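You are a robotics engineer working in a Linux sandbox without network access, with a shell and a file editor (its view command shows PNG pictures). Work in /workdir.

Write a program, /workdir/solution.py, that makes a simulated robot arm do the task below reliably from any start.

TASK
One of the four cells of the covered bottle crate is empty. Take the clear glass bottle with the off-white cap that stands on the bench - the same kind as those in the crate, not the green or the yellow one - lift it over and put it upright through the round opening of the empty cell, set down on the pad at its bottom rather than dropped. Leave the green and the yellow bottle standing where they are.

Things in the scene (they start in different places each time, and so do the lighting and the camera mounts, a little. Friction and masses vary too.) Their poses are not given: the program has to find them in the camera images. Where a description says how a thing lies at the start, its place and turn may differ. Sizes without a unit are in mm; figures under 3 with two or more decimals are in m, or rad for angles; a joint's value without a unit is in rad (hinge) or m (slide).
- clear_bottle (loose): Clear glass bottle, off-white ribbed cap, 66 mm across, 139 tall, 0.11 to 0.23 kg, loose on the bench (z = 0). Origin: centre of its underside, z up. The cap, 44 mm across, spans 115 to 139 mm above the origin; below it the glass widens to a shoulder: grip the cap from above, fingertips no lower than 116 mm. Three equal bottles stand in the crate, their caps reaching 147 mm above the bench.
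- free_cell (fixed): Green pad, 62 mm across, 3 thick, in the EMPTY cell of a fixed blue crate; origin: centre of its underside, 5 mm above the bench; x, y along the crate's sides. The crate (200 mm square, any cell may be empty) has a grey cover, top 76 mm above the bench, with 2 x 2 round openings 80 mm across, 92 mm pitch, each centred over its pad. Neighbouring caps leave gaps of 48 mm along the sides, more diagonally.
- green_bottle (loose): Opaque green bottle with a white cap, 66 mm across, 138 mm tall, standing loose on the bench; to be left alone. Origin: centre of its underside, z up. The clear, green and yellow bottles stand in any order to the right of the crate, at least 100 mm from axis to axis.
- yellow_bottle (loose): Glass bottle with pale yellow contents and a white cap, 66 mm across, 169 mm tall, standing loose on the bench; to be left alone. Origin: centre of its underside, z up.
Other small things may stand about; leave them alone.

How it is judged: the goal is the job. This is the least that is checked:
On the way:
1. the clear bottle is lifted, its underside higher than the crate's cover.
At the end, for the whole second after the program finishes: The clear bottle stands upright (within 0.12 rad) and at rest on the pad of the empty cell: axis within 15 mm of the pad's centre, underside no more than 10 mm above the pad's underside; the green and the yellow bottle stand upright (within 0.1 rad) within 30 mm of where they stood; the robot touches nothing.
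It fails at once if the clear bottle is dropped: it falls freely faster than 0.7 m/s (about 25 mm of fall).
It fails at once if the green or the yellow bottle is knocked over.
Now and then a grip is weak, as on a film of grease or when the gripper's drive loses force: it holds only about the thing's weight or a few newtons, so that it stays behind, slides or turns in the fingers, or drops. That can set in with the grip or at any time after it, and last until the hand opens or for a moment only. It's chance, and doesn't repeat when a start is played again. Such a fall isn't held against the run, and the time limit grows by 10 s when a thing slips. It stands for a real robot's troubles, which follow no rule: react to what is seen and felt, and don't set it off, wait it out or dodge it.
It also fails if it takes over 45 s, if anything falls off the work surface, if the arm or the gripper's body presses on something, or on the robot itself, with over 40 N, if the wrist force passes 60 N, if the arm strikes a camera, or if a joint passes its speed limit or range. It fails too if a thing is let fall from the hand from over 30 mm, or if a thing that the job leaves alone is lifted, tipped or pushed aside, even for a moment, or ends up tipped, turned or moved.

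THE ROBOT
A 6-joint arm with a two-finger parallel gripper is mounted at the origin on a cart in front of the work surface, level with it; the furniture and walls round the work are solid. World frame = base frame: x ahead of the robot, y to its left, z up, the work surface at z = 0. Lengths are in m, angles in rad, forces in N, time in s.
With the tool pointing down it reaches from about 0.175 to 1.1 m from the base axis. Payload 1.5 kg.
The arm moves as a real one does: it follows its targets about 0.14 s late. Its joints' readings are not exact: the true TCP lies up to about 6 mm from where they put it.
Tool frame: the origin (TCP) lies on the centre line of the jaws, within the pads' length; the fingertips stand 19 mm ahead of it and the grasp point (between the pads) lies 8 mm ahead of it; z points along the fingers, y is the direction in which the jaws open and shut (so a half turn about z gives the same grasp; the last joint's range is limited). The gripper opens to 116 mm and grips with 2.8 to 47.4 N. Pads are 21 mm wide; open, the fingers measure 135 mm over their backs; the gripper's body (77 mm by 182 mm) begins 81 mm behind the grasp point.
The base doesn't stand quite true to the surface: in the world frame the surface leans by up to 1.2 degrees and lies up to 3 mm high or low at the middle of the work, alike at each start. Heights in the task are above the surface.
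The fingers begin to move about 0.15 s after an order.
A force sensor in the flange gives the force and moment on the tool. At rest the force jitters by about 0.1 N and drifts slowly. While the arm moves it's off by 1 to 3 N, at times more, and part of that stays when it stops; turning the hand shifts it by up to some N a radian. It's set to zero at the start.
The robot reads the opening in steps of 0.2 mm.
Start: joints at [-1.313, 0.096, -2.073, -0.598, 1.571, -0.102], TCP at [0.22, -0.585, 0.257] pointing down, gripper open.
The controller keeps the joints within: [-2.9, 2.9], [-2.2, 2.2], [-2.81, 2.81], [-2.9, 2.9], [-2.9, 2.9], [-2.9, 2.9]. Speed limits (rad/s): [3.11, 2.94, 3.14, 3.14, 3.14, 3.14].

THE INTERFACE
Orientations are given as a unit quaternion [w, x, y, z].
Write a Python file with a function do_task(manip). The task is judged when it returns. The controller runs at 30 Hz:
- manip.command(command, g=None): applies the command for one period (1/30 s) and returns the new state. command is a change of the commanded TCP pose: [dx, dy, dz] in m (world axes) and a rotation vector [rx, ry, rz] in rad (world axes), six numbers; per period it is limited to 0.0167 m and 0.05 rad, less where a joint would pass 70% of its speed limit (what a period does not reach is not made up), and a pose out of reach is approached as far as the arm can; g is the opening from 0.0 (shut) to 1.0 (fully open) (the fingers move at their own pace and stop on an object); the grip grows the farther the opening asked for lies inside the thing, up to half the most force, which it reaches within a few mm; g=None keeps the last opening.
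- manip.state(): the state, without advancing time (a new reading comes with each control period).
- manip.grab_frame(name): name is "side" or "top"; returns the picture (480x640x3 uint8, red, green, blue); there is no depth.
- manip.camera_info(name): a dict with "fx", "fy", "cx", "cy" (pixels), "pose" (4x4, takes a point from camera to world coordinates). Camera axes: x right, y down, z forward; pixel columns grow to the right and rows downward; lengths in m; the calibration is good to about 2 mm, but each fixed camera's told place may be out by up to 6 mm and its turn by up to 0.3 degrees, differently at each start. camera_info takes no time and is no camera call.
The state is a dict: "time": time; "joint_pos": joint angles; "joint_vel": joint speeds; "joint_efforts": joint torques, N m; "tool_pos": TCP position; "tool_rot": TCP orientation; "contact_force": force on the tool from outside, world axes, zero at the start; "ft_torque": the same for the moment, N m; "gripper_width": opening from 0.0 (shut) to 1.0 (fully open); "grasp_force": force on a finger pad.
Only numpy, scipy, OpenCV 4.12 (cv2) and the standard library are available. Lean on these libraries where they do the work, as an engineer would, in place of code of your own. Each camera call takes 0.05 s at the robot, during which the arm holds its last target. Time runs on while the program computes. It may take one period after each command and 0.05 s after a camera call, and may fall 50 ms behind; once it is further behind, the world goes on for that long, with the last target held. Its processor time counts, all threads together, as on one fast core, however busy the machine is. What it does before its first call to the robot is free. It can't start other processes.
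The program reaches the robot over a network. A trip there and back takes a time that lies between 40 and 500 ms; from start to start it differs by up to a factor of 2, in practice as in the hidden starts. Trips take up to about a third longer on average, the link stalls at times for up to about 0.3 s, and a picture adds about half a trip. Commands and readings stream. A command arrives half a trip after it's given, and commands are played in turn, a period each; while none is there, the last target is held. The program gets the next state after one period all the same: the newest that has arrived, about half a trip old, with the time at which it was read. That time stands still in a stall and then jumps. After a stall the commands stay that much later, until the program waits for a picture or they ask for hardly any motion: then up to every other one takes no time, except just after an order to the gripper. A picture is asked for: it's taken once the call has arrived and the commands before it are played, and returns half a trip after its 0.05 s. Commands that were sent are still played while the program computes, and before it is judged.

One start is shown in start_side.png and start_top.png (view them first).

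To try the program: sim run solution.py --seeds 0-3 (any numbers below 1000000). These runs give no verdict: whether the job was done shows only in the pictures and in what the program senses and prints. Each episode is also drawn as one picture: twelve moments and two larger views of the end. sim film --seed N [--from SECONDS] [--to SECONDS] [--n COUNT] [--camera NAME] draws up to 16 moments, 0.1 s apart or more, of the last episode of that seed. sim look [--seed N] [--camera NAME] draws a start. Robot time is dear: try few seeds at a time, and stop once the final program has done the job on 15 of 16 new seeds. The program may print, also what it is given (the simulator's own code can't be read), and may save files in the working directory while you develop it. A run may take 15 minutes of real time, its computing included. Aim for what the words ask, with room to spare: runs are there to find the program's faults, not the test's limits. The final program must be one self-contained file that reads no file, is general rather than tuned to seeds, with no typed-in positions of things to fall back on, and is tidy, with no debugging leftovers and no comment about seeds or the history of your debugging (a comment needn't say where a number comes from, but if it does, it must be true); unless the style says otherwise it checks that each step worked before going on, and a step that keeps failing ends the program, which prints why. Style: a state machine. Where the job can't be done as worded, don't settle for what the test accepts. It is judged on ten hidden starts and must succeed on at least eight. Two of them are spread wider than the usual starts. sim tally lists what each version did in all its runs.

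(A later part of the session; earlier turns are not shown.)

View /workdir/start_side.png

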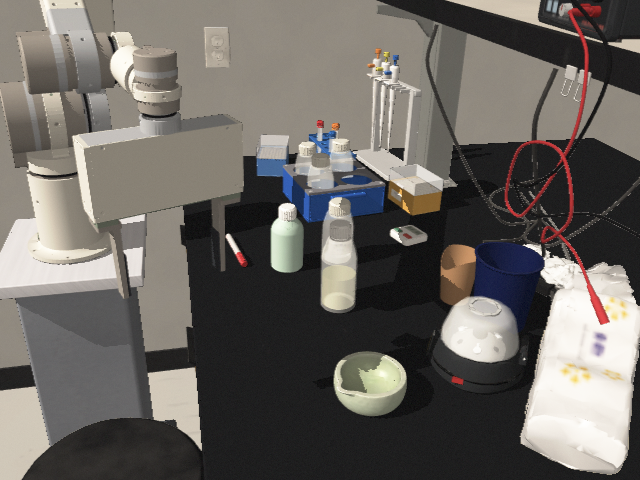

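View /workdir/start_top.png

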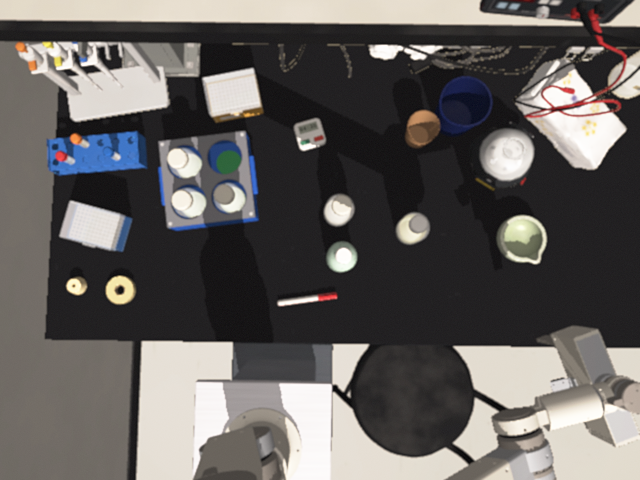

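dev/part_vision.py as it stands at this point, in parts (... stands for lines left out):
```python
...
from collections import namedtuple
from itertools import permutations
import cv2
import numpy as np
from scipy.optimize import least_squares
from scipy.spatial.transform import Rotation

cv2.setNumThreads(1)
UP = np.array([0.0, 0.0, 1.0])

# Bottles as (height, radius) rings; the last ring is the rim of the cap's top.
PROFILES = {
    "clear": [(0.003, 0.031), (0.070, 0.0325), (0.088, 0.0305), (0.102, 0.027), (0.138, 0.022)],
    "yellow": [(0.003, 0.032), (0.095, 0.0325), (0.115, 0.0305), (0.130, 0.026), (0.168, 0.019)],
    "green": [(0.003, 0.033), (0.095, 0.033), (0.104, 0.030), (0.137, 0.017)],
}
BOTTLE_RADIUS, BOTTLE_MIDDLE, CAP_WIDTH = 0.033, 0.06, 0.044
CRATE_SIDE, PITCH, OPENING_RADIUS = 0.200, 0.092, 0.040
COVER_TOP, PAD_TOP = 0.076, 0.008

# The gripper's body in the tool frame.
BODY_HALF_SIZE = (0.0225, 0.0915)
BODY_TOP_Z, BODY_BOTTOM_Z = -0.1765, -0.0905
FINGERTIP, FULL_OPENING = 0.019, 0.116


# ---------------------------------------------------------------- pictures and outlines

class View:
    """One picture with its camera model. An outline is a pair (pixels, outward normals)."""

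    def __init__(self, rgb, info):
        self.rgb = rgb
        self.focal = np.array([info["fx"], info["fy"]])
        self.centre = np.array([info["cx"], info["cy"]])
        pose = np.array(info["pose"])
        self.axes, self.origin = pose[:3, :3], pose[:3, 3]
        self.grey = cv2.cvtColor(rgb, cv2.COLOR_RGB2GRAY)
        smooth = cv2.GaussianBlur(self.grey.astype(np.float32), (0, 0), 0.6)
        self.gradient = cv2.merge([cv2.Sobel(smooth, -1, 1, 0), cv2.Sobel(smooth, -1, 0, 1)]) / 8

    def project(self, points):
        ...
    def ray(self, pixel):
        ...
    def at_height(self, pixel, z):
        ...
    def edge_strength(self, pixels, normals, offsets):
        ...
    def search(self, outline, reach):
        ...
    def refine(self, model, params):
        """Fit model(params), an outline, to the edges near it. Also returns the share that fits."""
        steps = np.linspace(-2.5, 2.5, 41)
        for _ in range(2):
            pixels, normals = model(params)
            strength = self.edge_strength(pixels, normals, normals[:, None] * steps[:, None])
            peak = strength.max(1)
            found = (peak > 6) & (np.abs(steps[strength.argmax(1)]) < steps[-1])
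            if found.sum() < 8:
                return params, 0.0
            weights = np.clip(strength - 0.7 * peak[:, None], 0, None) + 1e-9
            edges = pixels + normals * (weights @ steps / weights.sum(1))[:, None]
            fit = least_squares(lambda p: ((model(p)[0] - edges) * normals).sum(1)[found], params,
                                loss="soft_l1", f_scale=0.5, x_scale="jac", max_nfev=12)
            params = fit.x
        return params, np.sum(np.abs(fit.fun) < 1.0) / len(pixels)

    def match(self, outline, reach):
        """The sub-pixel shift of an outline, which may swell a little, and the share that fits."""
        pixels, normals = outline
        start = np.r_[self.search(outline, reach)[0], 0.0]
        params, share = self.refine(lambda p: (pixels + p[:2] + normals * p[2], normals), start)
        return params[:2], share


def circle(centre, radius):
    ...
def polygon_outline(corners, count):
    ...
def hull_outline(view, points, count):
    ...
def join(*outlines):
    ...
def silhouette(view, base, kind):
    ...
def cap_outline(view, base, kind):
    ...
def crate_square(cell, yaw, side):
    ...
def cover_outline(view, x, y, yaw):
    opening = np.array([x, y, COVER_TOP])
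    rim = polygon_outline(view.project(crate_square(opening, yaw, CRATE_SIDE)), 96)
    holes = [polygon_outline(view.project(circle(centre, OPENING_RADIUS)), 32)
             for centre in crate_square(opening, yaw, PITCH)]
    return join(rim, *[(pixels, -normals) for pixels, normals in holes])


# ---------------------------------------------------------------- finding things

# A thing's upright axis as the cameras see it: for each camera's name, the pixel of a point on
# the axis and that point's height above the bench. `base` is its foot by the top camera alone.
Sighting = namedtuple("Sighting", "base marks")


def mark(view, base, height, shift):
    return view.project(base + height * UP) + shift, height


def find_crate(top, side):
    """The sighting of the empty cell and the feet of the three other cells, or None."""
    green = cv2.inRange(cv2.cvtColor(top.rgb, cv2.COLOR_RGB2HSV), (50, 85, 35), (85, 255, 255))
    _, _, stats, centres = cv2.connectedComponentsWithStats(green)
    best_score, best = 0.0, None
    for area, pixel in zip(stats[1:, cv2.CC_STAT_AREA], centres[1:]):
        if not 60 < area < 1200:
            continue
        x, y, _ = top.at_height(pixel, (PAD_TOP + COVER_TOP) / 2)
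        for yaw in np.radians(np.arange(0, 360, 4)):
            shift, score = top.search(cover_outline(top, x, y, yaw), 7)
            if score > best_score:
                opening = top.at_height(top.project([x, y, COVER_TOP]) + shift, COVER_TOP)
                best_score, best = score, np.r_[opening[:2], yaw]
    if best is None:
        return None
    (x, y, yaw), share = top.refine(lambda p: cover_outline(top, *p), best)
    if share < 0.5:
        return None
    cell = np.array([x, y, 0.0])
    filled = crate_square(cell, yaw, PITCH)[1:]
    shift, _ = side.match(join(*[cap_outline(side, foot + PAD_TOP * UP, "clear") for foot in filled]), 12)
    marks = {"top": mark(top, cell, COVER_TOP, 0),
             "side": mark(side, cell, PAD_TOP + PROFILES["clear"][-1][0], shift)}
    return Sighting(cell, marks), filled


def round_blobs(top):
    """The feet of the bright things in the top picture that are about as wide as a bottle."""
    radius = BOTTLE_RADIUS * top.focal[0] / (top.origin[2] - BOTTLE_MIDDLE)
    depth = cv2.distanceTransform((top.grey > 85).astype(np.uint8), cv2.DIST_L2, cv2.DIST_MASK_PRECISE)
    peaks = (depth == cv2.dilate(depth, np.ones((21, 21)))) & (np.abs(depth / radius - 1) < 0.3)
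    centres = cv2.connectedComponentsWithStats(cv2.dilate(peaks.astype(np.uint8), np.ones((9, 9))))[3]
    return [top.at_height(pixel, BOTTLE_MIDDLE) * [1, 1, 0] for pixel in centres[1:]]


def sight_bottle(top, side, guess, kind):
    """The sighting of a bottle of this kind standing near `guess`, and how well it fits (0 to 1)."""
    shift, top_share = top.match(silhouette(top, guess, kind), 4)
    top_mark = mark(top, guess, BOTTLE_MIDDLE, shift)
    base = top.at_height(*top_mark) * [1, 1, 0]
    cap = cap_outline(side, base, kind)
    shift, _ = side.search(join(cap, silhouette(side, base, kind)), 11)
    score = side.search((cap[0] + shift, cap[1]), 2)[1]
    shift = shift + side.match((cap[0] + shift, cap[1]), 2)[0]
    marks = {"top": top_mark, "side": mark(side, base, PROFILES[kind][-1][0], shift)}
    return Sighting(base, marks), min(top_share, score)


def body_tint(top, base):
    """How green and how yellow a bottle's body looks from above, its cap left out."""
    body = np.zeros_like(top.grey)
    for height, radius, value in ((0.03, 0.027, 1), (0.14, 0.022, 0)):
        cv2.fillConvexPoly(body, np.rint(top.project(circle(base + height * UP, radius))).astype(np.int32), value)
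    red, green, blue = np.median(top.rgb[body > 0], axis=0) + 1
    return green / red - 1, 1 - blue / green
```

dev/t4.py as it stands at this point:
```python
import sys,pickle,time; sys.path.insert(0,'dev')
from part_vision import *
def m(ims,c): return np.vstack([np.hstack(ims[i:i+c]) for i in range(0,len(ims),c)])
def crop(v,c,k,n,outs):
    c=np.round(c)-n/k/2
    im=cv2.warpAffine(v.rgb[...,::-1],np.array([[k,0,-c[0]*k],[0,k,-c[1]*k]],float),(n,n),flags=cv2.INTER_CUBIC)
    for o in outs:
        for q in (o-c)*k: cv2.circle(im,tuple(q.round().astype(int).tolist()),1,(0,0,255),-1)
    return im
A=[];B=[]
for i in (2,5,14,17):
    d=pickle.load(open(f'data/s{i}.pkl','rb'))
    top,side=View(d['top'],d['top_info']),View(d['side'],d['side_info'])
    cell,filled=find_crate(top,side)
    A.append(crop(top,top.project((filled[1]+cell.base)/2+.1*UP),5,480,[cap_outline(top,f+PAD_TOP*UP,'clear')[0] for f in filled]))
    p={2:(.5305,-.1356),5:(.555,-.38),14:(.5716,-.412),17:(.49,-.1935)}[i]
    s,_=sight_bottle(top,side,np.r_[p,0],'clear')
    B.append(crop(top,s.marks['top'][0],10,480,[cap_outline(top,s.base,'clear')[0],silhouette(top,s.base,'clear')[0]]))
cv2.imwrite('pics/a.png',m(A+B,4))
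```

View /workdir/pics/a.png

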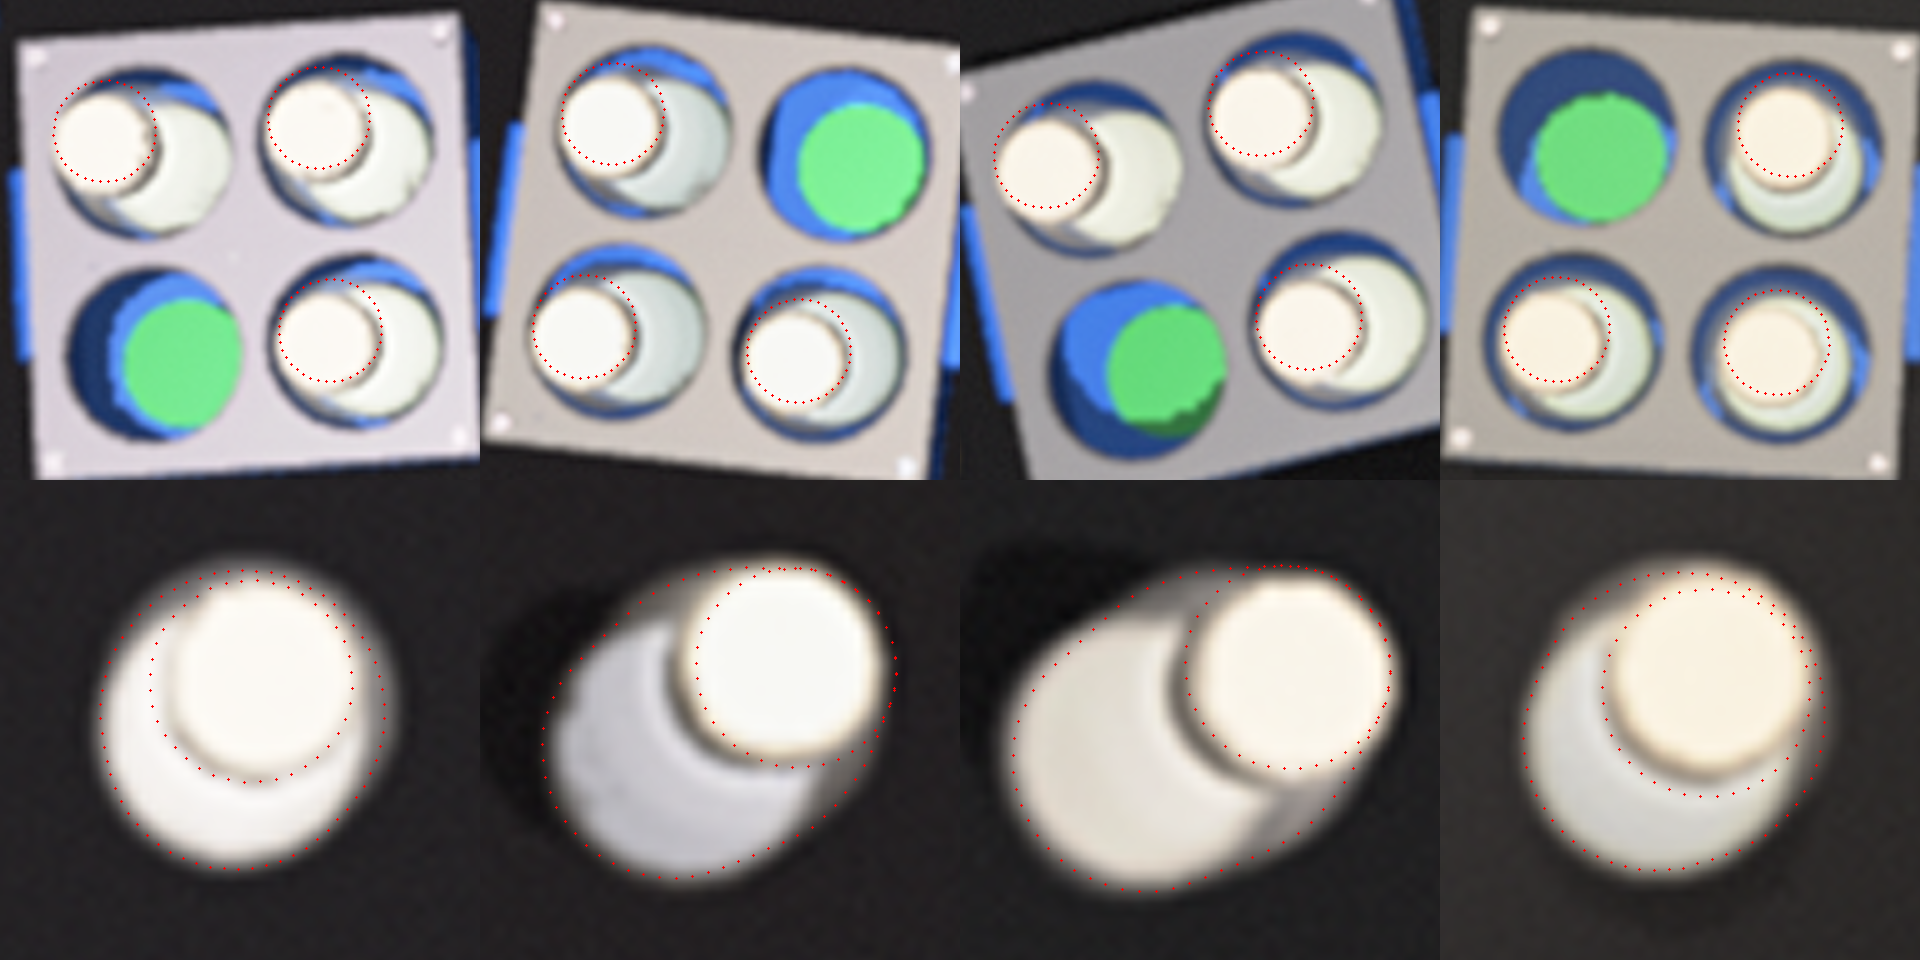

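```bash
cd /workdir; python3 - <<'E'
s=open('dev/part_vision.py').read()
s=s[:s.index('# ---------------------------------------------------------------- finding things')]
s=s.replace('(peak > 6)','(peak > 3)')
s=s.replace('''        """The sub-pixel shift of an outline, which may swell a little, and the share that fits."""
        pixels, normals = outline
        start = np.r_[self.search(outline, reach)[0], 0.0]
        params, share = self.refine(lambda p: (pixels + p[:2] + normals * p[2], normals), start)
        return params[:2], share
''','''        """The sub-pixel shift that lays an outline on the edges, and the share of it that fits."""
        return self.refine(lambda shift: shifted(outline, shift), self.search(outline, reach)[0])
''')
s=s.replace('''def join(''','''def shifted(outline, shift):
    return outline[0] + shift, outline[1]


def join(''')
s=s.replace('(0.138, 0.022)','(0.138, 0.0212)')
s+='''# ---------------------------------------------------------------- finding things

# A point at a known height above the bench, with its pixel in each picture.
Sighting = namedtuple("Sighting", "top side height")
# The pixel of the empty opening in the top picture, and the middle of the three caps beside it.
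Crate = namedtuple("Crate", "opening caps cells")


def sight_caps(top, side, bases, kind, top_reach, side_reach, side_hint=0.0):
    """Sight the middle of the caps of bottles near `bases`; also how well they fit (0 to 1)."""
    def caps(view):
        return join(*[cap_outline(view, base, kind) for base in bases])

    guess = np.mean(bases, axis=0) + PROFILES[kind][-1][0] * UP
    top_pixel = top.project(guess) + top.match(caps(top), top_reach)[0]
    middle = top.at_height(top_pixel, guess[2])
    top_score = top.search(shifted(caps(top), top_pixel - top.project(guess)), 1)[1]
    bases = bases + (middle - guess)
    outline = shifted(caps(side), side_hint)
    side_pixel = side.project(middle) + side_hint + side.match(outline, side_reach)[0]
    return Sighting(top_pixel, side_pixel, guess[2]), min(top_score, side.search(outline, side_reach)[1])


def find_crate(top, side):
    """Fit the cover round the green pad. Returns a Crate, or None."""
    green = cv2.inRange(cv2.cvtColor(top.rgb, cv2.COLOR_RGB2HSV), (50, 85, 35), (85, 255, 255))
    _, _, stats, centres = cv2.connectedComponentsWithStats(green)
    best_score, best = 0.0, None
    for area, pixel in zip(stats[1:, cv2.CC_STAT_AREA], centres[1:]):
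        if not 60 < area < 1200:
            continue
        x, y, _ = top.at_height(pixel, (PAD_TOP + COVER_TOP) / 2)
        for yaw in np.radians(np.arange(0, 360, 4)):
            shift, score = top.search(cover_outline(top, x, y, yaw), 7)
            if score > best_score:
                opening = top.at_height(top.project([x, y, COVER_TOP]) + shift, COVER_TOP)
                best_score, best = score, np.r_[opening[:2], yaw]
    if best is None:
        return None
    (x, y, yaw), share = top.refine(lambda p: cover_outline(top, *p), best)
    if share < 0.5:
        return None
    cells = crate_square(np.array([x, y, PAD_TOP]), yaw, PITCH)
    caps, _ = sight_caps(top, side, cells[1:], "clear", 4, 12)
    return Crate(top.project([x, y, COVER_TOP]), caps, cells)


def round_blobs(top):
    """The feet of the bright things in the top picture that have about a bottle's outline."""
    radius = BOTTLE_RADIUS * top.focal[0] / (top.origin[2] - BOTTLE_MIDDLE)
    depth = cv2.distanceTransform((top.grey > 85).astype(np.uint8), cv2.DIST_L2, cv2.DIST_MASK_PRECISE)
    peaks = (depth == cv2.dilate(depth, np.ones((21, 21)))) & (np.abs(depth / radius - 1) < 0.3)
    centres = cv2.connectedComponentsWithStats(cv2.dilate(peaks.astype(np.uint8), np.ones((9, 9))))[3]
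    feet = []
    for pixel in centres[1:]:
        guess = top.at_height(pixel, BOTTLE_MIDDLE) * [1, 1, 0]
        shift, score = top.search(silhouette(top, guess, "clear"), 4)
        if score > 0.6:
            feet.append(top.at_height(pixel + shift, BOTTLE_MIDDLE) * [1, 1, 0])
    return feet


def body_tint(top, base):
    """How green and how yellow a bottle's body looks from above, its cap left out."""
    body = np.zeros_like(top.grey)
    for height, radius, value in ((0.03, 0.027, 1), (0.14, 0.022, 0)):
        ring = np.rint(top.project(circle(base + height * UP, radius))).astype(np.int32)
        cv2.fillConvexPoly(body, ring, value)
    red, green, blue = np.median(top.rgb[body > 0], axis=0) + 1
    return green / red - 1, 1 - blue / green


def find_bottles(top, side, crate):
    """Sightings of the three loose bottles by kind, told apart by cap size, height and tint; or None."""
    caps = crate.caps
    hint = caps.side - side.project(top.at_height(caps.top, caps.height)) - [0, 2]
    candidates = []
    for foot in round_blobs(top):
        if np.linalg.norm((crate.cells - foot)[:, :2], axis=1).min() > 0.07:
            fits = {kind: sight_caps(top, side, [foot], kind, 4, 6, hint) for kind in PROFILES}
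            if max(score for _, score in fits.values()) > MIN_CAP_SCORE:
                candidates.append((fits, *body_tint(top, foot)))

    def merit(choice):
        (_, clear_green, clear_yellow), (_, _, yellow), (_, green, _) = choice
        tint = np.clip([yellow - clear_yellow, green - clear_green], -0.05, 0.05).sum()
        return sum(fits[kind][1] for (fits, _, _), kind in zip(choice, PROFILES)) + 4 * tint

    choice = max(permutations(candidates, 3), key=merit, default=None)
    if choice is None or choice[0][0]["clear"][1] < MIN_CAP_SCORE:
        return None
    return {kind: fits[kind][0] for (fits, _, _), kind in zip(choice, PROFILES)}
'''
s=s.replace("FINGERTIP, FULL","MIN_CAP_SCORE=0.55\nFINGERTIP, FULL")
open('dev/part_vision.py','w').write(s)
E
cat > dev/t4.py <<'E'
import sys,pickle,time; sys.path.insert(0,'dev')
from part_vision import *
np.set_printoptions(precision=1,suppress=True,linewidth=200)
def m(ims,c): return np.vstack([np.hstack(ims[i:i+c]) for i in range(0,len(ims),c)])
def crop(v,c,k,n,outs):
    c=np.round(c)-n/k/2
    im=cv2.warpAffine(v.rgb[...,::-1],np.array([[k,0,-c[0]*k],[0,k,-c[1]*k]],float),(n,n),flags=cv2.INTER_CUBIC)
    for o in outs:
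        for q in (o-c)*k: cv2.circle(im,tuple(q.round().astype(int).tolist()),1,(0,0,255),-1)
    return im
A=[];B=[]
for i in range(20):
    d=pickle.load(open(f'data/s{i}.pkl','rb'));t=time.process_time()
    top,side=View(d['top'],d['top_info']),View(d['side'],d['side_info'])
    cr=find_crate(top,side);bs=find_bottles(top,side,cr);t=time.process_time()-t
    sh=lambda s:s.side-side.project(top.at_height(s.top,s.height))
    print(i,round(t,2),sh(cr.caps),[(sh(s),round(float(sight_caps(top,side,[top.at_height(s.top,s.height)*[1,1,0]],k,1,1,sh(s))[1]),2)) for k,s in bs.items()], [round(float(top.search(silhouette(top,f,'clear'),2)[1]),2) for f in round_blobs(top) if f[1]<-.07])
    s=bs['clear'];b=top.at_height(s.top,s.height)*[1,1,0]
    A.append(crop(top,s.top,6,240,[cap_outline(top,b,'clear')[0]]));A.append(crop(side,s.side+[0,10],4,240,[cap_outline(side,b,'clear')[0]+sh(s)]))
cv2.imwrite('pics/a.png',m(A,8))
E
python3 dev/t4.py | sed 's/array//g'
```

View /workdir/pics/a.png

```text
0 0.23 [4.1 3.9] [(([5.3, 2.2]), 0.92), (([4.3, 2.6]), 0.9), (([4.8, 3.4]), 0.73)] [0.7, 0.97, 0.96, 0.89]
1 0.24 [-2.3  2.2] [(([-3.3, -0.1]), 0.82), (([-3.6,  0.7]), 0.7), (([-2.5,  1.1]), 0.77)] [0.69, 0.9, 0.99, 0.96, 0.64]
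2 0.23 [1.7 3.5] [(([-0.5,  1.5]), 0.73), (([-0.2, -0.7]), 0.85), (([1.2, 1.4]), 0.68)] [0.7, 0.98, 0.98, 0.97]
3 0.23 [1.7 2.2] [(([2.9, 0.6]), 0.91), (([1.4, 1.1]), 0.8), (([2.6, 0.3]), 0.78)] [0.69, 0.96, 0.85, 0.97]
4 0.25 [-1.6 -0.6] [(([-3. , -1.6]), 0.82), (([-2.9, -2.8]), 0.78), (([-3.2, -2.8]), 0.85)] [0.68, 0.85, 0.97, 0.98, 0.61]
5 0.23 [-1.5  0.1] [(([-1.4, -2.8]), 0.97), (([-1.9, -1.8]), 0.85), (([-1.7, -1.8]), 0.84)] [0.67, 0.82, 0.93, 0.96, 0.6]
6 0.23 [ 0.9 -0.1] [(([ 0.8, -2.3]), 0.91), (([-0.1, -4.1]), 0.9), (([ 1. , -1.9]), 0.64)] [0.68, 0.96, 0.93, 0.98]
7 0.25 [-5.8  1.3] [(([-6.4, -0. ]), 0.94), (([-7.7,  1. ]), 0.68), (([-6.9,  0.4]), 0.84)] [0.67, 0.83, 0.96, 0.96, 0.62]
8 0.22 [-2.9  1. ] [(([-3.7, -2. ]), 0.98), (([-3.5, -0.5]), 0.9), (([-3.1, -0.7]), 0.72)] [0.69, 0.96, 0.92, 0.96]
9 0.23 [1.7 3.4] [(([0.6, 0.8]), 0.89), (([1.5, 0.4]), 0.97), (([1. , 1.5]), 0.78)] [0.68, 0.87, 0.95, 0.85, 0.62]
10 0.22 [-1.2 -0.6] [(([-3.3, -1.2]), 0.62), (([-1.8, -2.8]), 0.91), (([-1.7, -3.3]), 0.81)] [0.7, 0.93, 0.87, 0.96]
11 0.24 [-3.2  2.6] [(([-3.1,  0.4]), 0.93), (([-3.5,  0.9]), 0.8), (([-4. ,  0.8]), 0.85)] [0.69, 0.84, 0.98, 0.96, 0.61]
12 0.24 [ 3.6 -1. ] [(([ 2.7, -3.5]), 0.81), (([ 1.5, -2.9]), 0.57), (([ 3.9, -4.9]), 0.72)] [0.68, 0.97, 0.87, 1.0, 0.61]
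13 0.23 [-1.7  1.4] [(([-2.5, -0.5]), 0.85), (([-3.3, -0.5]), 0.76), (([-2.7, -1. ]), 0.83)] [0.68, 0.93, 0.86, 0.99]
14 0.23 [0.5 4.3] [(([0.3, 1.6]), 0.91), (([-0.7,  3. ]), 0.84), (([-0.5,  3.5]), 0.77)] [0.68, 0.97, 0.96, 0.92]
15 0.24 [0.5 2.8] [(([-0.8,  1.5]), 0.9), (([-0.4,  0.5]), 0.97), (([-0.2,  2. ]), 0.65)] [0.66, 0.94, 0.94, 0.83]
16 0.25 [1.2 1.7] [(([ 0.7, -0.4]), 0.8), (([ 1.2, -1.6]), 0.96), (([ 0.4, -0.7]), 0.79)] [0.68, 0.83, 0.91, 0.95, 0.6]
17 0.23 [0.8 3.3] [(([-0.2,  2.3]), 0.82), (([0.5, 1.9]), 0.93), (([0.4, 1.5]), 0.84)] [0.68, 0.87, 0.95, 0.81]
18 0.24 [-1.7 -0.2] [(([-2.7, -1.8]), 0.84), (([-3.2, -1.6]), 0.65), (([-2. , -1.2]), 0.78)] [0.68, 0.92, 0.99, 0.98, 0.62]
19 0.23 [-0.8  2.7] [(([-1.4,  1.1]), 0.94), (([-3.6,  1.3]), 0.63), (([-1.2,  1.5]), 0.81)] [0.68, 0.97, 0.87, 0.98]
```

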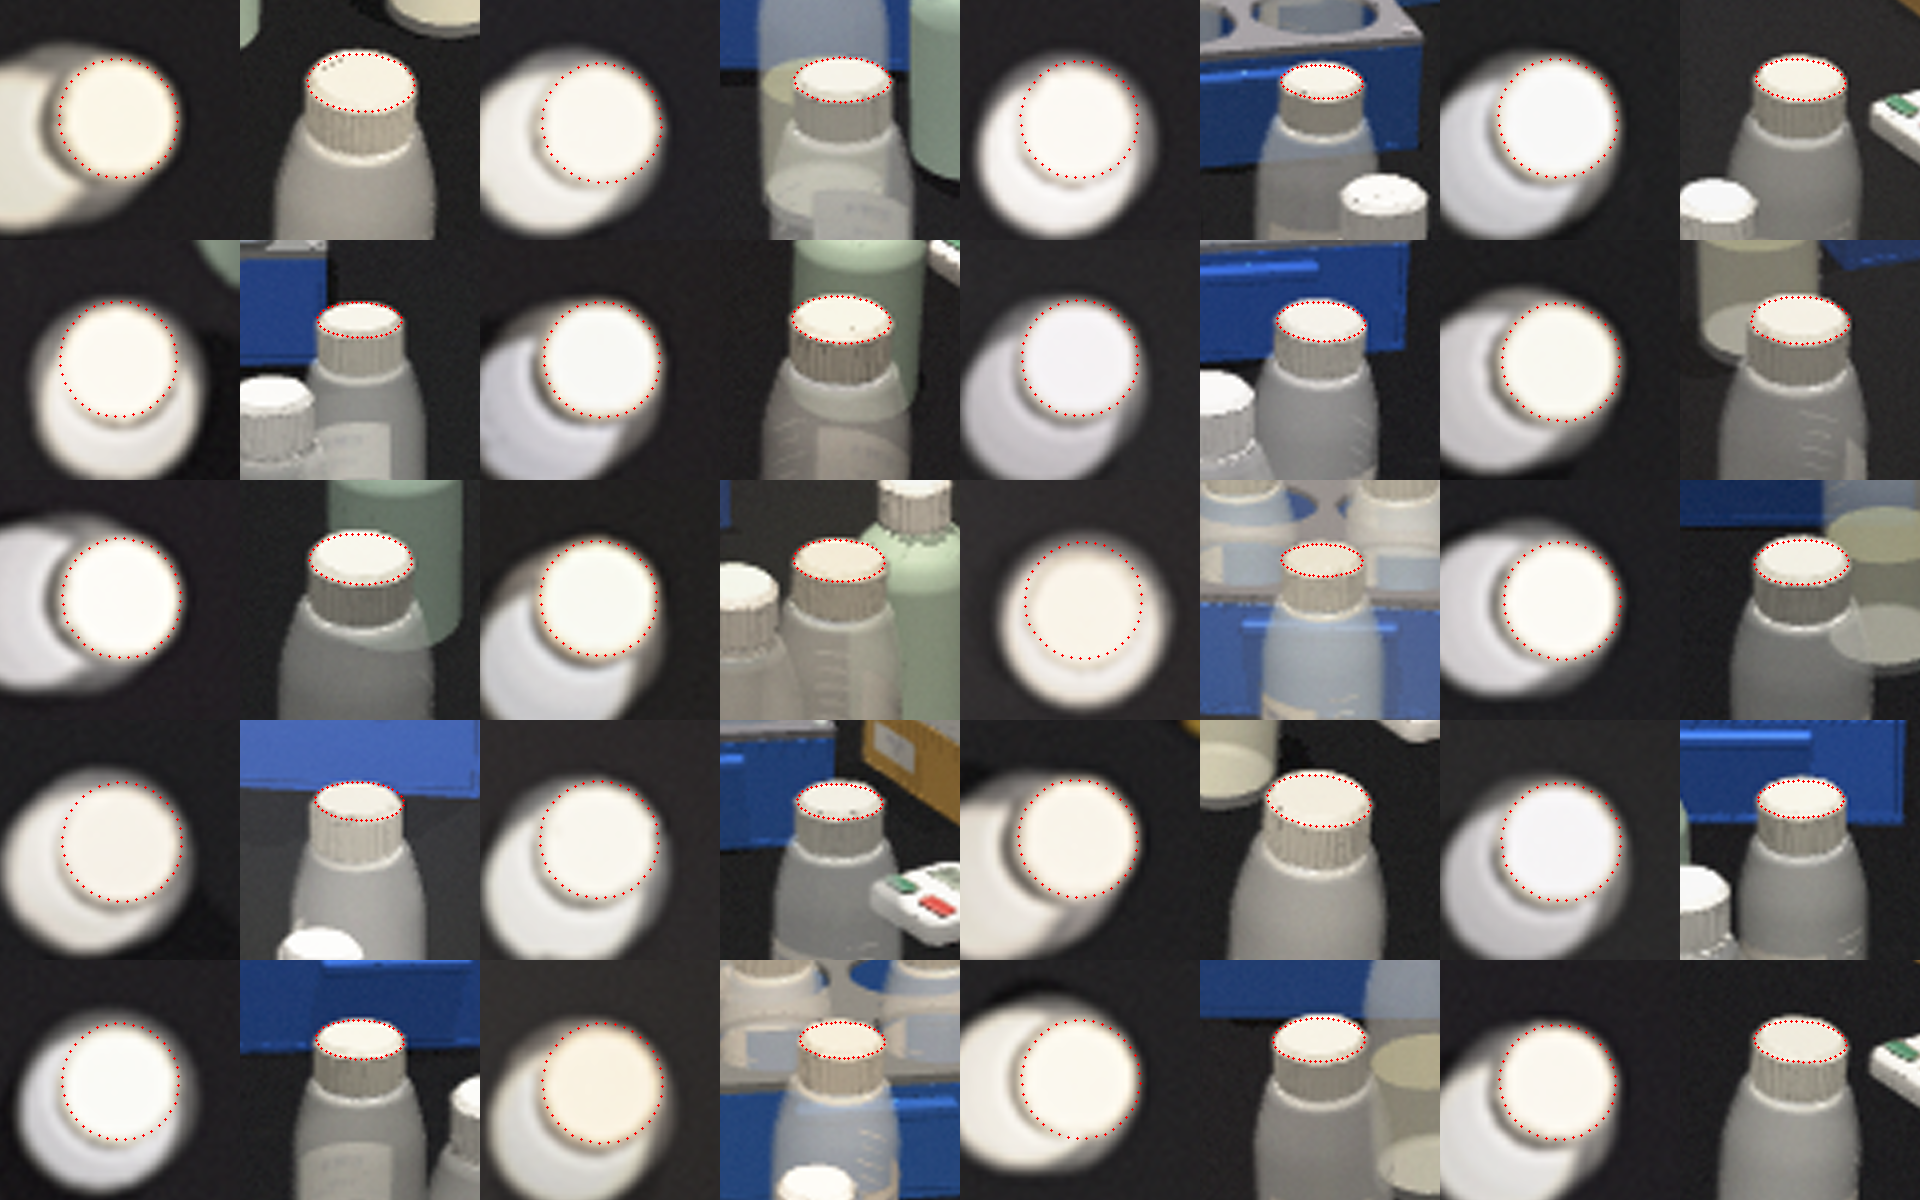

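```bash
cd /workdir; python3 - <<'E'
s=open('dev/part_vision.py').read()
s=s.replace("MIN_CAP_SCORE=0.55\n","")
s=s.replace("FINGERTIP, FULL_OPENING = 0.019, 0.116\n",'''FINGERTIP, FULL_OPENING = 0.019, 0.116

MIN_CAP_SCORE = 0.5
PERIOD = 1 / 30
HAND_YAW = np.radians(-30)      # both cameras see the gripper's body well at this turn
GRIP_HEIGHT = 0.120 + FINGERTIP  # of the TCP above the bottle's underside
HOVER, TRAVEL_HEIGHT = 0.055, 0.24
CLEARANCE = 0.025
OPEN, RELEASED, SHUT = 0.075, 0.066, 0.030
CONTACT_FORCE, MIN_GRIP_FORCE = 3.0, 12.0
MAX_TRIES = 3
''')
s+='''

# ---------------------------------------------------------------- tying the cameras to the arm

def camera_origin(view, position, rotation):
    """Where a camera must be for the gripper's body to appear where it does, or None if unseen."""
    half_x, half_y = BODY_HALF_SIZE
    lid, bottom = (position + rotation.apply([[-half_x, -half_y, z], [half_x, -half_y, z],
                                              [half_x, half_y, z], [-half_x, half_y, z]])
                   for z in (BODY_TOP_Z, BODY_BOTTOM_Z))
    outline = join(hull_outline(view, lid, 120), hull_outline(view, np.vstack([lid, bottom]), 120))
    shift, share = view.match(outline, 13)
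    if share < 0.25:
        return None
    middle = lid.mean(0)
    ray = view.ray(view.project(middle) + shift)
    return middle - ray * np.linalg.norm(middle - view.origin)


def triangulate(top, side, sighting):
    """The point nearest to both lines of sight."""
    across = [np.eye(3) - np.outer(ray, ray) for ray in (top.ray(sighting.top), side.ray(sighting.side))]
    return np.linalg.solve(sum(across), across[0] @ top.origin + across[1] @ side.origin)


class Bench:
    """The bench's plane, from points of known height above it; slopes they leave open stay near 0."""

    def __init__(self, points, heights):
        self.middle = points[:, :2].mean(0)
        rows = np.vstack([np.c_[points[:, :2] - self.middle, np.ones(len(points))], 0.08 * np.eye(2, 3)])
        solution = np.linalg.lstsq(rows, np.r_[points[:, 2] - heights, 0, 0], rcond=None)[0]
        self.slope, self.level = solution[:2], solution[2]
        self.normal = np.r_[-self.slope, 1] / np.linalg.norm(np.r_[self.slope, 1])

    def z(self, point):
        return self.level + self.slope @ (point[:2] - self.middle)

    def foot(self, view, pixel, height):
        """The point of the bench under what is seen at `pixel`, `height` above it."""
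        rough = view.at_height(pixel, height)
        return view.at_height(pixel, self.z(rough) + height) - height * self.normal


# ---------------------------------------------------------------- the arm

class Arm:
    """Smooth Cartesian moves, tracked from the commanded pose."""

    def __init__(self, manip):
        self.manip = manip
        self.state = manip.state()
        self.position = np.array(self.state["tool_pos"])
        self.rotation = Rotation.from_quat(np.roll(self.state["tool_rot"], -1))

    @property
    def width(self):
        return self.state["gripper_width"] * FULL_OPENING

    def step(self, delta=np.zeros(6), opening=None):
        self.state = self.manip.command(delta, None if opening is None else opening / FULL_OPENING)
        self.position = self.position + delta[:3]
        self.rotation = Rotation.from_rotvec(delta[3:]) * self.rotation

    def move(self, waypoints, rotation=None, speed=0.4, acceleration=1.0, opening=None, stop=None):
        """Run through the waypoints with rounded corners. False if `stop()` cut the move short."""
        path = np.vstack([self.position, *waypoints])
        turn = np.zeros(3) if rotation is None else (rotation * self.rotation.inv()).as_rotvec()
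        along = np.r_[0, np.cumsum(np.linalg.norm(np.diff(path, axis=0), axis=1))]
        speed = min(speed, np.sqrt(along[-1] * acceleration) + 1e-3)
        count = int(max(along[-1] / speed, np.linalg.norm(turn) / 1.0) / PERIOD) + 1
        share = np.linspace(0, 1, count + 1)
        samples = np.c_[np.array([np.interp(share * along[-1], along, axis) for axis in path.T]).T,
                        np.outer(share, turn)]
        window = np.hanning(int(speed / acceleration / PERIOD) + 7)[1:-1]
        deltas = np.array([np.convolve(axis, window / window.sum()) for axis in np.diff(samples, axis=0).T]).T
        for i, delta in enumerate(deltas):
            self.step(delta, opening)
            if stop is not None and stop():
                for fade in np.linspace(1, 0, 7)[1:-1]:
                    self.step(deltas[i] * fade)
                return False
        return True

    def wait(self, done, timeout, opening=None):
        """Hold still until `done()`; False if it did not come about in time."""
        for _ in range(int(timeout / PERIOD)):
            self.step(opening=opening)
            if done():
                return True
        return False

    def settle(self):
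        """Wait until the readings show the arm at rest on its target."""
        def arrived():
            return (np.linalg.norm(self.state["tool_pos"] - self.position) < 0.002
                    and np.abs(self.state["joint_vel"]).max() < 0.012)
        return self.wait(arrived, 1.5)

    def force(self, periods=4):
        """The mean force on the tool over a few periods at rest."""
        readings = []
        for _ in range(periods):
            self.step()
            readings.append(self.state["contact_force"])
        return np.mean(readings, axis=0)

    def look(self, name):
        return View(self.manip.grab_frame(name), self.manip.camera_info(name))
'''
open('dev/part_vision.py','w').write(s)
E
cat > dev/exp1.py <<'E'

import pickle,time
def do_task(manip):
    np.set_printoptions(precision=4,suppress=True,linewidth=200)
    a=Arm(manip);top,side=a.look('top'),a.look('side');cr=find_crate(top,side);bs=find_bottles(top,side,cr)
    rec={'v0':[(v.rgb,manip.camera_info(n)) for v,n in((top,'top'),(side,'side'))]}
    def cal(tag):
        a.settle();vs=[a.look(n) for n in('top','side')]
        rec[tag]=([(v.rgb,manip.camera_info(n)) for v,n in zip(vs,('top','side'))],a.position,a.rotation.as_quat())
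        o=[camera_origin(v,a.position,a.rotation) for v in vs]
        print(tag,a.state['time'],[x-v.origin for x,v in zip(o,vs)]);top.origin,side.origin=o
        S=[cr.caps,*bs.values()];P=np.array([triangulate(top,side,s) for s in S]);H=np.array([s.height for s in S])
        b=Bench(P,H);print(' bench',b.slope,b.level,b.middle,'res',[round(1e3*(p[2]-h-b.z(p)),1) for p,h in zip(P,H)],'miss',[round(1e3*(p-top.at_height(s.top,p[2]))[0]*2,1) for p,s in zip(P,S)])
        return b,P
    p=top.at_height(bs['clear'].top,.138)*[1,1,0]
    R0=Rotation.from_euler('z',HAND_YAW)*Rotation.from_euler('x',np.pi)
    a.move([p+TRAVEL_HEIGHT*UP,p+(GRIP_HEIGHT+HOVER)*UP],R0,opening=OPEN)
    b,P=cal('pick');n=b.normal;foot=P[1]-.138*n
    R1=Rotation.from_rotvec(np.cross(UP,n))*R0
    def tr(k,d=np.zeros(6),g=None,ev=1):
        for i in range(k):
            a.step(d,g);s=a.state
            if i%ev==0: print('  %.2f cmd %.1f z %.1f'%(s['time'],1e3*(a.position-foot)@n,1e3*(s['tool_pos']-foot)@n),s['contact_force'].round(1),s['ft_torque'].round(2),'w %.1f gf %.1f'%(a.width*1e3,s['grasp_force']))
    # touch the cap with shut fingers: checks the height and the stiffness
    a.move([foot+n*.175],R1,opening=0.01);a.wait(lambda:a.width<.012,2);a.move([foot+n*.163]);a.settle();f0=a.force()
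    for i in range(90):
        tr(1,np.r_[-n*.003/30,0,0,0],ev=1) if i%6==0 else a.step(np.r_[-n*.003/30,0,0,0])
        if a.state['contact_force'][2]-f0[2]>3:break
    tr(12,ev=3)
    a.move([foot+n*.175]);a.wait(lambda:a.width>.07,2,OPEN)
    a.move([foot+n*GRIP_HEIGHT],speed=.15);a.settle();print('close');tr(36,g=SHUT,ev=2)
    cell=b.foot(top,cr.opening,COVER_TOP);print('cell',cell)
    h=GRIP_HEIGHT+.2
    a.move([foot+n*h,cell+n*h,cell+n*(GRIP_HEIGHT+COVER_TOP+.02)],speed=.3);tr(1)
    b2,P=cal('place');cell=b.foot(top,cr.opening,COVER_TOP);print('cell',cell,b2.foot(top,cr.opening,COVER_TOP));foot=cell
    a.move([cell+n*(GRIP_HEIGHT+COVER_TOP+.008)]);a.settle();tr(1)
    a.move([cell+n*(GRIP_HEIGHT+COVER_TOP-.005)],speed=.03);tr(15,ev=5)
    a.move([cell+n*(GRIP_HEIGHT+PAD_TOP+.006)],speed=.1);a.settle();f0=a.force()
    for i in range(120):
        tr(1,np.r_[-n*.004/30,0,0,0],ev=1) if i%4==0 else a.step(np.r_[-n*.004/30,0,0,0])
        if a.state['contact_force'][2]-f0[2]>3:break
    tr(12,ev=3);tr(24,g=RELEASED,ev=3)
    a.move([cell+n*.25,cell+n*.25+[-.05,-.25,0]]);a.settle();rec['end']=[a.look(n).rgb for n in('top','side')]
    pickle.dump(rec,open('/workdir/g/e%d.pkl'%time.time_ns(),'wb'))
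E
cat dev/part_vision.py dev/exp1.py > dev/run.py; sim run dev/run.py --seeds 0-1
```

```text
seed 0: ran (22.42 s, 0.19 s of it while the program computed)
  peaks (forces smoothed over 0.04 s; joint_speed as a share of its limit): {'wrist_N': 9.71, 'joint_speed': 0.26}
  printed:
    pick 2.8583 [array([-0.0026, -0.0006, -0.0001]), array([0.0014, 0.0004, 0.0027])]
     bench [-0.0034 -0.0131] 0.0013678968757054534 [ 0.5299 -0.1615] res [np.float64(-0.3), np.float64(0.0), np.float64(0.3), np.float64(-0.0)] miss [np.float64(-2.0), np.float64(-1.7), np.float64(-3.0), np.float64(-1.3)]
      5.01 cmd 162.9 z 163.5 [-3.9 -0.7 -0.1] [-0.01  0.11  0.04] w 9.9 gf 0.0
      5.22 cmd 162.3 z 163.5 [-3.9 -0.5 -0.1] [-0.    0.12  0.03] w 9.9 gf 0.0
      5.42 cmd 161.7 z 163.7 [-4.  -0.6 -0.1] [-0.    0.12  0.02] w 9.9 gf 0.0
      5.60 cmd 161.1 z 163.8 [-4.2 -0.8 -0.2] [-0.01  0.13  0.02] w 9.9 gf 0.0
      5.82 cmd 160.5 z 162.3 [-3.6 -0.8  2.2] [-0.12  0.08  0.03] w 9.9 gf 1.1
      5.92 cmd 160.3 z 162.3 [-4.1 -0.   4. ] [0.01 0.23 0.01] w 9.9 gf 2.0
      6.03 cmd 160.3 z 162.3 [-4.6  0.2  6.2] [0.04 0.3  0.01] w 9.9 gf 3.1
      6.11 cmd 160.3 z 162.3 [-4.8  0.1  7.4] [0.02 0.34 0.  ] w 9.9 gf 3.7
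      6.22 cmd 160.3 z 162.3 [-5.   0.2  7.6] [0.02 0.37 0.  ] w 9.9 gf 3.9
    close
      8.42 cmd 139.0 z 139.7 [-4.1 -0.6  0.3] [0.   0.13 0.01] w 75.1 gf 0.0
      8.49 cmd 139.0 z 139.7 [-3.9 -0.7  0.1] [-0.02  0.13  0.01] w 75.1 gf 0.0
      8.55 cmd 139.0 z 139.7 [-4.3 -0.6  0. ] [-0.01  0.13  0.02] w 75.1 gf 0.0
      8.62 cmd 139.0 z 139.8 [-4.  -0.8  0.1] [-0.    0.13  0.02] w 75.1 gf 0.0
      8.69 cmd 139.0 z 139.8 [-4.2 -0.6  0.2] [-0.01  0.13  0.02] w 73.5 gf 0.0
      8.75 cmd 139.0 z 139.8 [-4.2 -0.7 -0. ] [0.   0.13 0.03] w 67.9 gf 0.0
      8.82 cmd 139.0 z 139.8 [-4.2 -0.7  0.2] [-0.02  0.13  0.02] w 58.6 gf 0.0
      8.87 cmd 139.0 z 139.8 [-4.1 -0.7  0.1] [-0.01  0.13  0.01] w 53.3 gf 0.0
      8.96 cmd 139.0 z 139.5 [-3.7 -0.8  1.5] [0.09 0.04 0.03] w 43.3 gf 21.6
      9.02 cmd 139.0 z 139.5 [-3.9 -0.5  1.8] [0.11 0.06 0.02] w 43.3 gf 21.6
      9.07 cmd 139.0 z 139.5 [-3.9 -0.6  1.8] [0.11 0.05 0.03] w 43.3 gf 21.6
      9.16 cmd 139.0 z 139.5 [-3.8 -0.5  1.7] [0.1  0.06 0.03] w 43.3 gf 21.6
      9.22 cmd 139.0 z 139.5 [-4.  -0.8  1.9] [0.1  0.05 0.04] w 43.3 gf 21.6
      9.29 cmd 139.0 z 139.5 [-3.8 -0.6  1.5] [0.1  0.07 0.04] w 43.3 gf 21.6
      9.34 cmd 139.0 z 139.5 [-3.9 -0.5  1.6] [0.1  0.04 0.02] w 43.3 gf 21.6
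      9.41 cmd 139.0 z 139.5 [-4.  -0.1  1.9] [ 0.2  -0.    0.04] w 43.3 gf 21.5
      9.45 cmd 139.0 z 139.5 [-3.7 -0.1  1.6] [ 0.26 -0.03  0.04] w 43.1 gf 21.4
      9.55 cmd 139.0 z 139.5 [-3.6 -0.   1.8] [ 0.26 -0.04  0.01] w 43.1 gf 21.4
    cell [ 0.4883  0.0125 -0.0008]
      12.26 cmd 235.0 z 254.6 [-4.1  0.6 -2.5] [-0.    0.14  0.03] w 42.6 gf 23.7
    place 12.9167 [array([-0.0043, -0.0011, -0.0005]), array([0.0001, 0.0002, 0.0014])]
     bench [-0.0034 -0.0134] 0.0002529393174153237 [ 0.5284 -0.1621] res [np.float64(-0.3), np.float64(0.0), np.float64(0.3), np.float64(-0.0)] miss [np.float64(-1.7), np.float64(-1.4), np.float64(-2.7), np.float64(-1.1)]
    cell [ 0.4865  0.0119 -0.0008] [ 0.4866  0.012  -0.0019]
      14.14 cmd 223.0 z 223.1 [-4.1 -0.4 -1.6] [-0.01  0.13  0.03] w 42.6 gf 23.7
      14.79 cmd 210.0 z 215.9 [-4.  -0.7 -1.3] [0.   0.13 0.02] w 42.6 gf 23.7
      14.96 cmd 210.0 z 211.4 [-4.1 -0.4 -1.4] [0.01 0.12 0.02] w 42.6 gf 23.7
      15.10 cmd 210.0 z 210.7 [-3.8 -0.3 -1.1] [0.01 0.13 0.03] w 42.6 gf 23.7
      16.64 cmd 152.9 z 153.8 [-4.1 -0.4 -1.3] [-0.    0.12  0.01] w 42.6 gf 23.7
      16.78 cmd 152.3 z 153.8 [-4.1 -0.6 -1.4] [0.   0.13 0.03] w 42.6 gf 23.7
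      16.91 cmd 151.8 z 153.8 [-3.9 -0.5 -1.3] [0.01 0.13 0.02] w 42.6 gf 23.7
      17.05 cmd 151.3 z 154.0 [-4.  -0.7 -1.3] [0.   0.11 0.01] w 42.6 gf 23.7
      17.17 cmd 150.7 z 153.3 [-4.1 -0.6 -1.2] [0.02 0.12 0.01] w 42.6 gf 23.7
      17.31 cmd 150.2 z 152.2 [-4.4 -0.6 -1.6] [-0.    0.13  0.02] w 42.6 gf 23.7
      17.43 cmd 149.7 z 151.4 [-4.  -0.9 -1.7] [-0.    0.11  0.01] w 42.6 gf 23.7
      17.57 cmd 149.1 z 151.1 [-4.8 -0.9  0.7] [-0.1   0.27  0.01] w 42.6 gf 23.7
      17.65 cmd 149.0 z 151.1 [-4.9 -0.7  2.7] [-0.1   0.39  0.01] w 42.6 gf 23.7
      17.76 cmd 149.0 z 151.1 [-5.8 -0.4  6.8] [-0.17  0.58 -0.01] w 42.6 gf 23.7
      17.85 cmd 149.0 z 151.1 [-6.1 -0.2  8.4] [-0.23  0.71 -0.02] w 42.6 gf 23.7
      17.94 cmd 149.0 z 151.1 [-6.2 -0.5  9.3] [-0.26  0.75 -0.03] w 42.6 gf 23.7
      18.06 cmd 149.0 z 151.1 [-6.1 -0.5  9. ] [-0.27  0.77 -0.02] w 42.6 gf 23.7
      18.12 cmd 149.0 z 151.1 [-6.2 -0.3  9.3] [-0.27  0.77 -0.03] w 42.6 gf 23.7
      18.25 cmd 149.0 z 151.1 [-6.3 -0.5  9.4] [-0.27  0.76 -0.03] w 42.6 gf 23.7
      18.34 cmd 149.0 z 150.9 [-4.6 -1.2 -0.9] [-0.03  0.17  0.02] w 44.6 gf 0.0
      18.38 cmd 149.0 z 150.7 [-4.  -0.5 -0.1] [-0.01  0.08  0.01] w 47.9 gf 0.1
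      18.55 cmd 149.0 z 150.0 [-3.9 -0.5  0.1] [0.   0.11 0.02] w 64.8 gf 0.0
      18.65 cmd 149.0 z 150.0 [-3.9 -0.5 -0.1] [0.   0.11 0.  ] w 65.8 gf 0.0
      18.76 cmd 149.0 z 150.0 [-4.1 -0.5  0.1] [-0.01  0.12  0.02] w 66.0 gf 0.0
seed 1: ran (24.63 s, 0.24 s of it while the program computed)
  peaks (forces smoothed over 0.04 s; joint_speed as a share of its limit): {'wrist_N': 14.53, 'joint_speed': 0.22}
  printed:
    pick 2.6833 [array([ 0.0038, -0.0066,  0.0029]), array([-0.0025,  0.0019,  0.0032])]
     bench [ 0.006  -0.0147] -0.00029033086805480734 [ 0.5399 -0.2009] res [np.float64(-0.4), np.float64(-0.1), np.float64(0.6), np.float64(-0.1)] miss [np.float64(0.8), np.float64(0.1), np.float64(-0.4), np.float64(1.1)]
      6.03 cmd 162.9 z 165.2 [-0.3  3.6  8.1] [0.37 0.31 0.06] w 10.1 gf 4.0
      6.23 cmd 162.3 z 165.2 [0.  3.7 8.2] [0.37 0.32 0.06] w 10.1 gf 4.0
      6.40 cmd 161.7 z 165.2 [-0.2  3.6  8.1] [0.35 0.31 0.04] w 10.1 gf 3.8
      6.57 cmd 161.4 z 165.3 [-0.5  4.3 12. ] [0.52 0.44 0.09] w 10.1 gf 5.9
      6.67 cmd 161.4 z 165.3 [-0.9  4.2 13.7] [0.56 0.47 0.07] w 10.1 gf 6.5
      6.75 cmd 161.4 z 165.3 [-0.8  4.6 14.3] [0.59 0.51 0.08] w 10.1 gf 7.0
      6.86 cmd 161.4 z 165.3 [-0.9  4.8 14.5] [0.61 0.51 0.08] w 10.1 gf 7.1
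    close
      9.03 cmd 139.0 z 139.8 [1.5 2.4 0.1] [ 0.04 -0.01  0.05] w 75.1 gf 0.0
      9.09 cmd 139.0 z 139.8 [1.4 2.4 0.2] [ 0.03 -0.02  0.04] w 75.1 gf 0.0
      9.17 cmd 139.0 z 139.9 [1.2 2.1 0.2] [ 0.03 -0.01  0.04] w 75.1 gf 0.0
      9.22 cmd 139.0 z 139.9 [1.6 2.4 0.3] [ 0.02 -0.03  0.06] w 75.1 gf 0.0
      9.29 cmd 139.0 z 139.9 [1.2 2.8 0.3] [ 0.03 -0.02  0.05] w 74.9 gf 0.0
      9.37 cmd 139.0 z 139.9 [1.7 2.3 0.4] [ 0.02 -0.    0.06] w 68.7 gf 0.0
      9.43 cmd 139.0 z 139.7 [1.3 2.5 0.1] [ 0.02 -0.01  0.06] w 61.9 gf 0.0
      9.50 cmd 139.0 z 139.3 [1.6 2.4 0.1] [ 0.02 -0.01  0.05] w 52.3 gf 0.0
      9.55 cmd 139.0 z 139.3 [0.6 0.9 1.8] [-0.24  0.18  0.05] w 45.8 gf 1.0
      9.63 cmd 139.0 z 139.1 [ 1.7  2.2 -0.4] [ 0.   -0.03  0.05] w 44.3 gf 22.1
      9.69 cmd 139.0 z 139.1 [ 1.9  2.2 -0.2] [-0.01 -0.03  0.05] w 44.3 gf 22.1
      9.74 cmd 139.0 z 139.1 [1.7 2.1 0.3] [-0.02 -0.04  0.05] w 44.3 gf 22.1
      9.83 cmd 139.0 z 139.1 [ 1.8  2.2 -0.2] [-0.01 -0.03  0.05] w 44.3 gf 22.1
      9.89 cmd 139.0 z 139.1 [ 2.2  2.3 -0.1] [ 0.03 -0.07  0.04] w 44.3 gf 22.0
      9.97 cmd 139.0 z 139.1 [ 1.7  2.4 -0.6] [ 0.1  -0.08  0.04] w 44.3 gf 22.0
      10.03 cmd 139.0 z 139.1 [ 1.9  2.5 -0.5] [ 0.1  -0.07  0.05] w 44.3 gf 22.0
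      10.10 cmd 139.0 z 139.1 [ 1.7  2.6 -0.6] [ 0.12 -0.07  0.04] w 44.3 gf 22.0
      10.15 cmd 139.0 z 139.1 [ 1.9  2.6 -0.4] [ 0.11 -0.08  0.05] w 44.3 gf 22.0
    cell [ 0.6093  0.1371 -0.0048]
      13.75 cmd 235.1 z 259.2 [ 2.3  2.  -2.7] [0.03 0.01 0.05] w 44.3 gf 21.7
    place 14.3667 [array([ 0.0042, -0.0052, -0.0004]), array([-0.0053,  0.002 ,  0.0039])]
     bench [ 0.0068 -0.0127] -0.0004779451825151836 [ 0.5388 -0.199 ] res [np.float64(-0.5), np.float64(-0.1), np.float64(0.6), np.float64(-0.0)] miss [np.float64(-1.6), np.float64(-2.1), np.float64(-2.3), np.float64(-1.4)]
    cell [ 0.6092  0.1379 -0.0049] [ 0.6091  0.138  -0.0043]
      15.53 cmd 223.0 z 223.0 [ 1.7  2.3 -2. ] [ 0.03 -0.04  0.03] w 44.3 gf 21.8
      16.18 cmd 210.0 z 216.2 [ 1.1  2.6 -1.7] [ 0.03 -0.03  0.05] w 44.3 gf 21.8
      16.34 cmd 210.0 z 211.3 [ 1.5  2.3 -2. ] [ 0.01 -0.02  0.05] w 44.3 gf 21.8
      16.48 cmd 210.0 z 210.6 [ 1.4  2.  -1.6] [ 0.04 -0.03  0.04] w 44.3 gf 21.8
      17.99 cmd 152.9 z 153.7 [ 1.4  2.6 -2.1] [ 0.01 -0.01  0.06] w 44.3 gf 21.8
      18.14 cmd 152.3 z 153.7 [ 1.4  2.4 -2.1] [ 0.03 -0.01  0.05] w 44.3 gf 21.8
      18.27 cmd 151.8 z 153.7 [ 1.5  2.5 -2. ] [ 0.02 -0.01  0.05] w 44.3 gf 21.8
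      18.41 cmd 151.3 z 154.0 [ 1.4  2.3 -1.7] [ 0.04 -0.02  0.04] w 44.3 gf 21.8
      18.54 cmd 150.7 z 153.3 [ 1.3  2.5 -1.6] [ 0.03 -0.01  0.04] w 44.3 gf 21.8
      18.68 cmd 150.2 z 152.4 [ 1.5  2.2 -2.1] [ 0.05 -0.02  0.05] w 44.3 gf 21.8
      18.81 cmd 149.7 z 151.9 [ 1.9  2.4 -1.9] [ 0.03 -0.03  0.05] w 44.3 gf 21.8
      18.94 cmd 149.1 z 150.8 [ 1.6  2.  -1.8] [ 0.02 -0.01  0.04] w 44.3 gf 21.8
      19.07 cmd 148.6 z 150.3 [ 1.6  2.  -1.8] [ 0.03 -0.03  0.05] w 44.3 gf 21.8
      19.21 cmd 148.1 z 149.9 [ 1.5  2.1 -1.9] [ 0.03 -0.01  0.04] w 44.3 gf 21.8
      19.34 cmd 147.5 z 149.4 [ 1.5  2.2 -2. ] [ 0.03 -0.03  0.06] w 44.3 gf 21.8
      19.47 cmd 147.0 z 149.0 [ 1.6  1.9 -1.8] [ 0.04 -0.02  0.05] w 44.3 gf 21.8
      19.61 cmd 146.5 z 148.6 [ 1.5  2.1 -1.8] [ 0.03 -0.03  0.03] w 44.3 gf 21.8
      19.74 cmd 145.9 z 147.7 [ 0.9  1.8 -1. ] [0.02 0.03 0.04] w 44.3 gf 22.0
      19.87 cmd 145.5 z 147.6 [1.2 1.4 1.8] [-0.12  0.08  0.05] w 44.3 gf 22.4
      19.97 cmd 145.5 z 147.5 [0.8 1.3 4.5] [-0.24  0.16  0.04] w 44.3 gf 22.9
      20.07 cmd 145.5 z 147.5 [0.  0.5 7.2] [-0.31  0.29  0.03] w 44.3 gf 23.4
      20.18 cmd 145.5 z 147.5 [-0.2  0.8  7.6] [-0.31  0.31  0.04] w 44.3 gf 23.5
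      20.27 cmd 145.5 z 147.5 [-0.   0.9  7.6] [-0.32  0.32  0.03] w 44.3 gf 23.4
      20.38 cmd 145.5 z 147.5 [-0.1  0.4  7.6] [-0.33  0.32  0.03] w 44.3 gf 23.4
      20.44 cmd 145.5 z 147.5 [0.1 0.7 7.5] [-0.32  0.31  0.04] w 44.3 gf 23.4
      20.57 cmd 145.5 z 147.2 [1.8 2.  0.6] [ 0.02 -0.06  0.05] w 48.7 gf 0.0
      20.68 cmd 145.5 z 146.7 [1.5 2.  0.2] [ 0.03 -0.01  0.05] w 60.5 gf 0.0
      20.77 cmd 145.5 z 146.5 [1.6 2.  0.5] [ 0.03 -0.01  0.04] w 65.1 gf 0.0
      20.87 cmd 145.5 z 146.5 [1.5 1.8 0.5] [ 0.02 -0.03  0.03] w 65.8 gf 0.0
      20.98 cmd 145.5 z 146.5 [1.7 2.  0.3] [ 0.03 -0.02  0.05] w 66.0 gf 0.0
seed 0 drawn, picture: /workdir/pics/film_23_0.png
seed 1 drawn, picture: /workdir/pics/film_23_1.png
2 run
```

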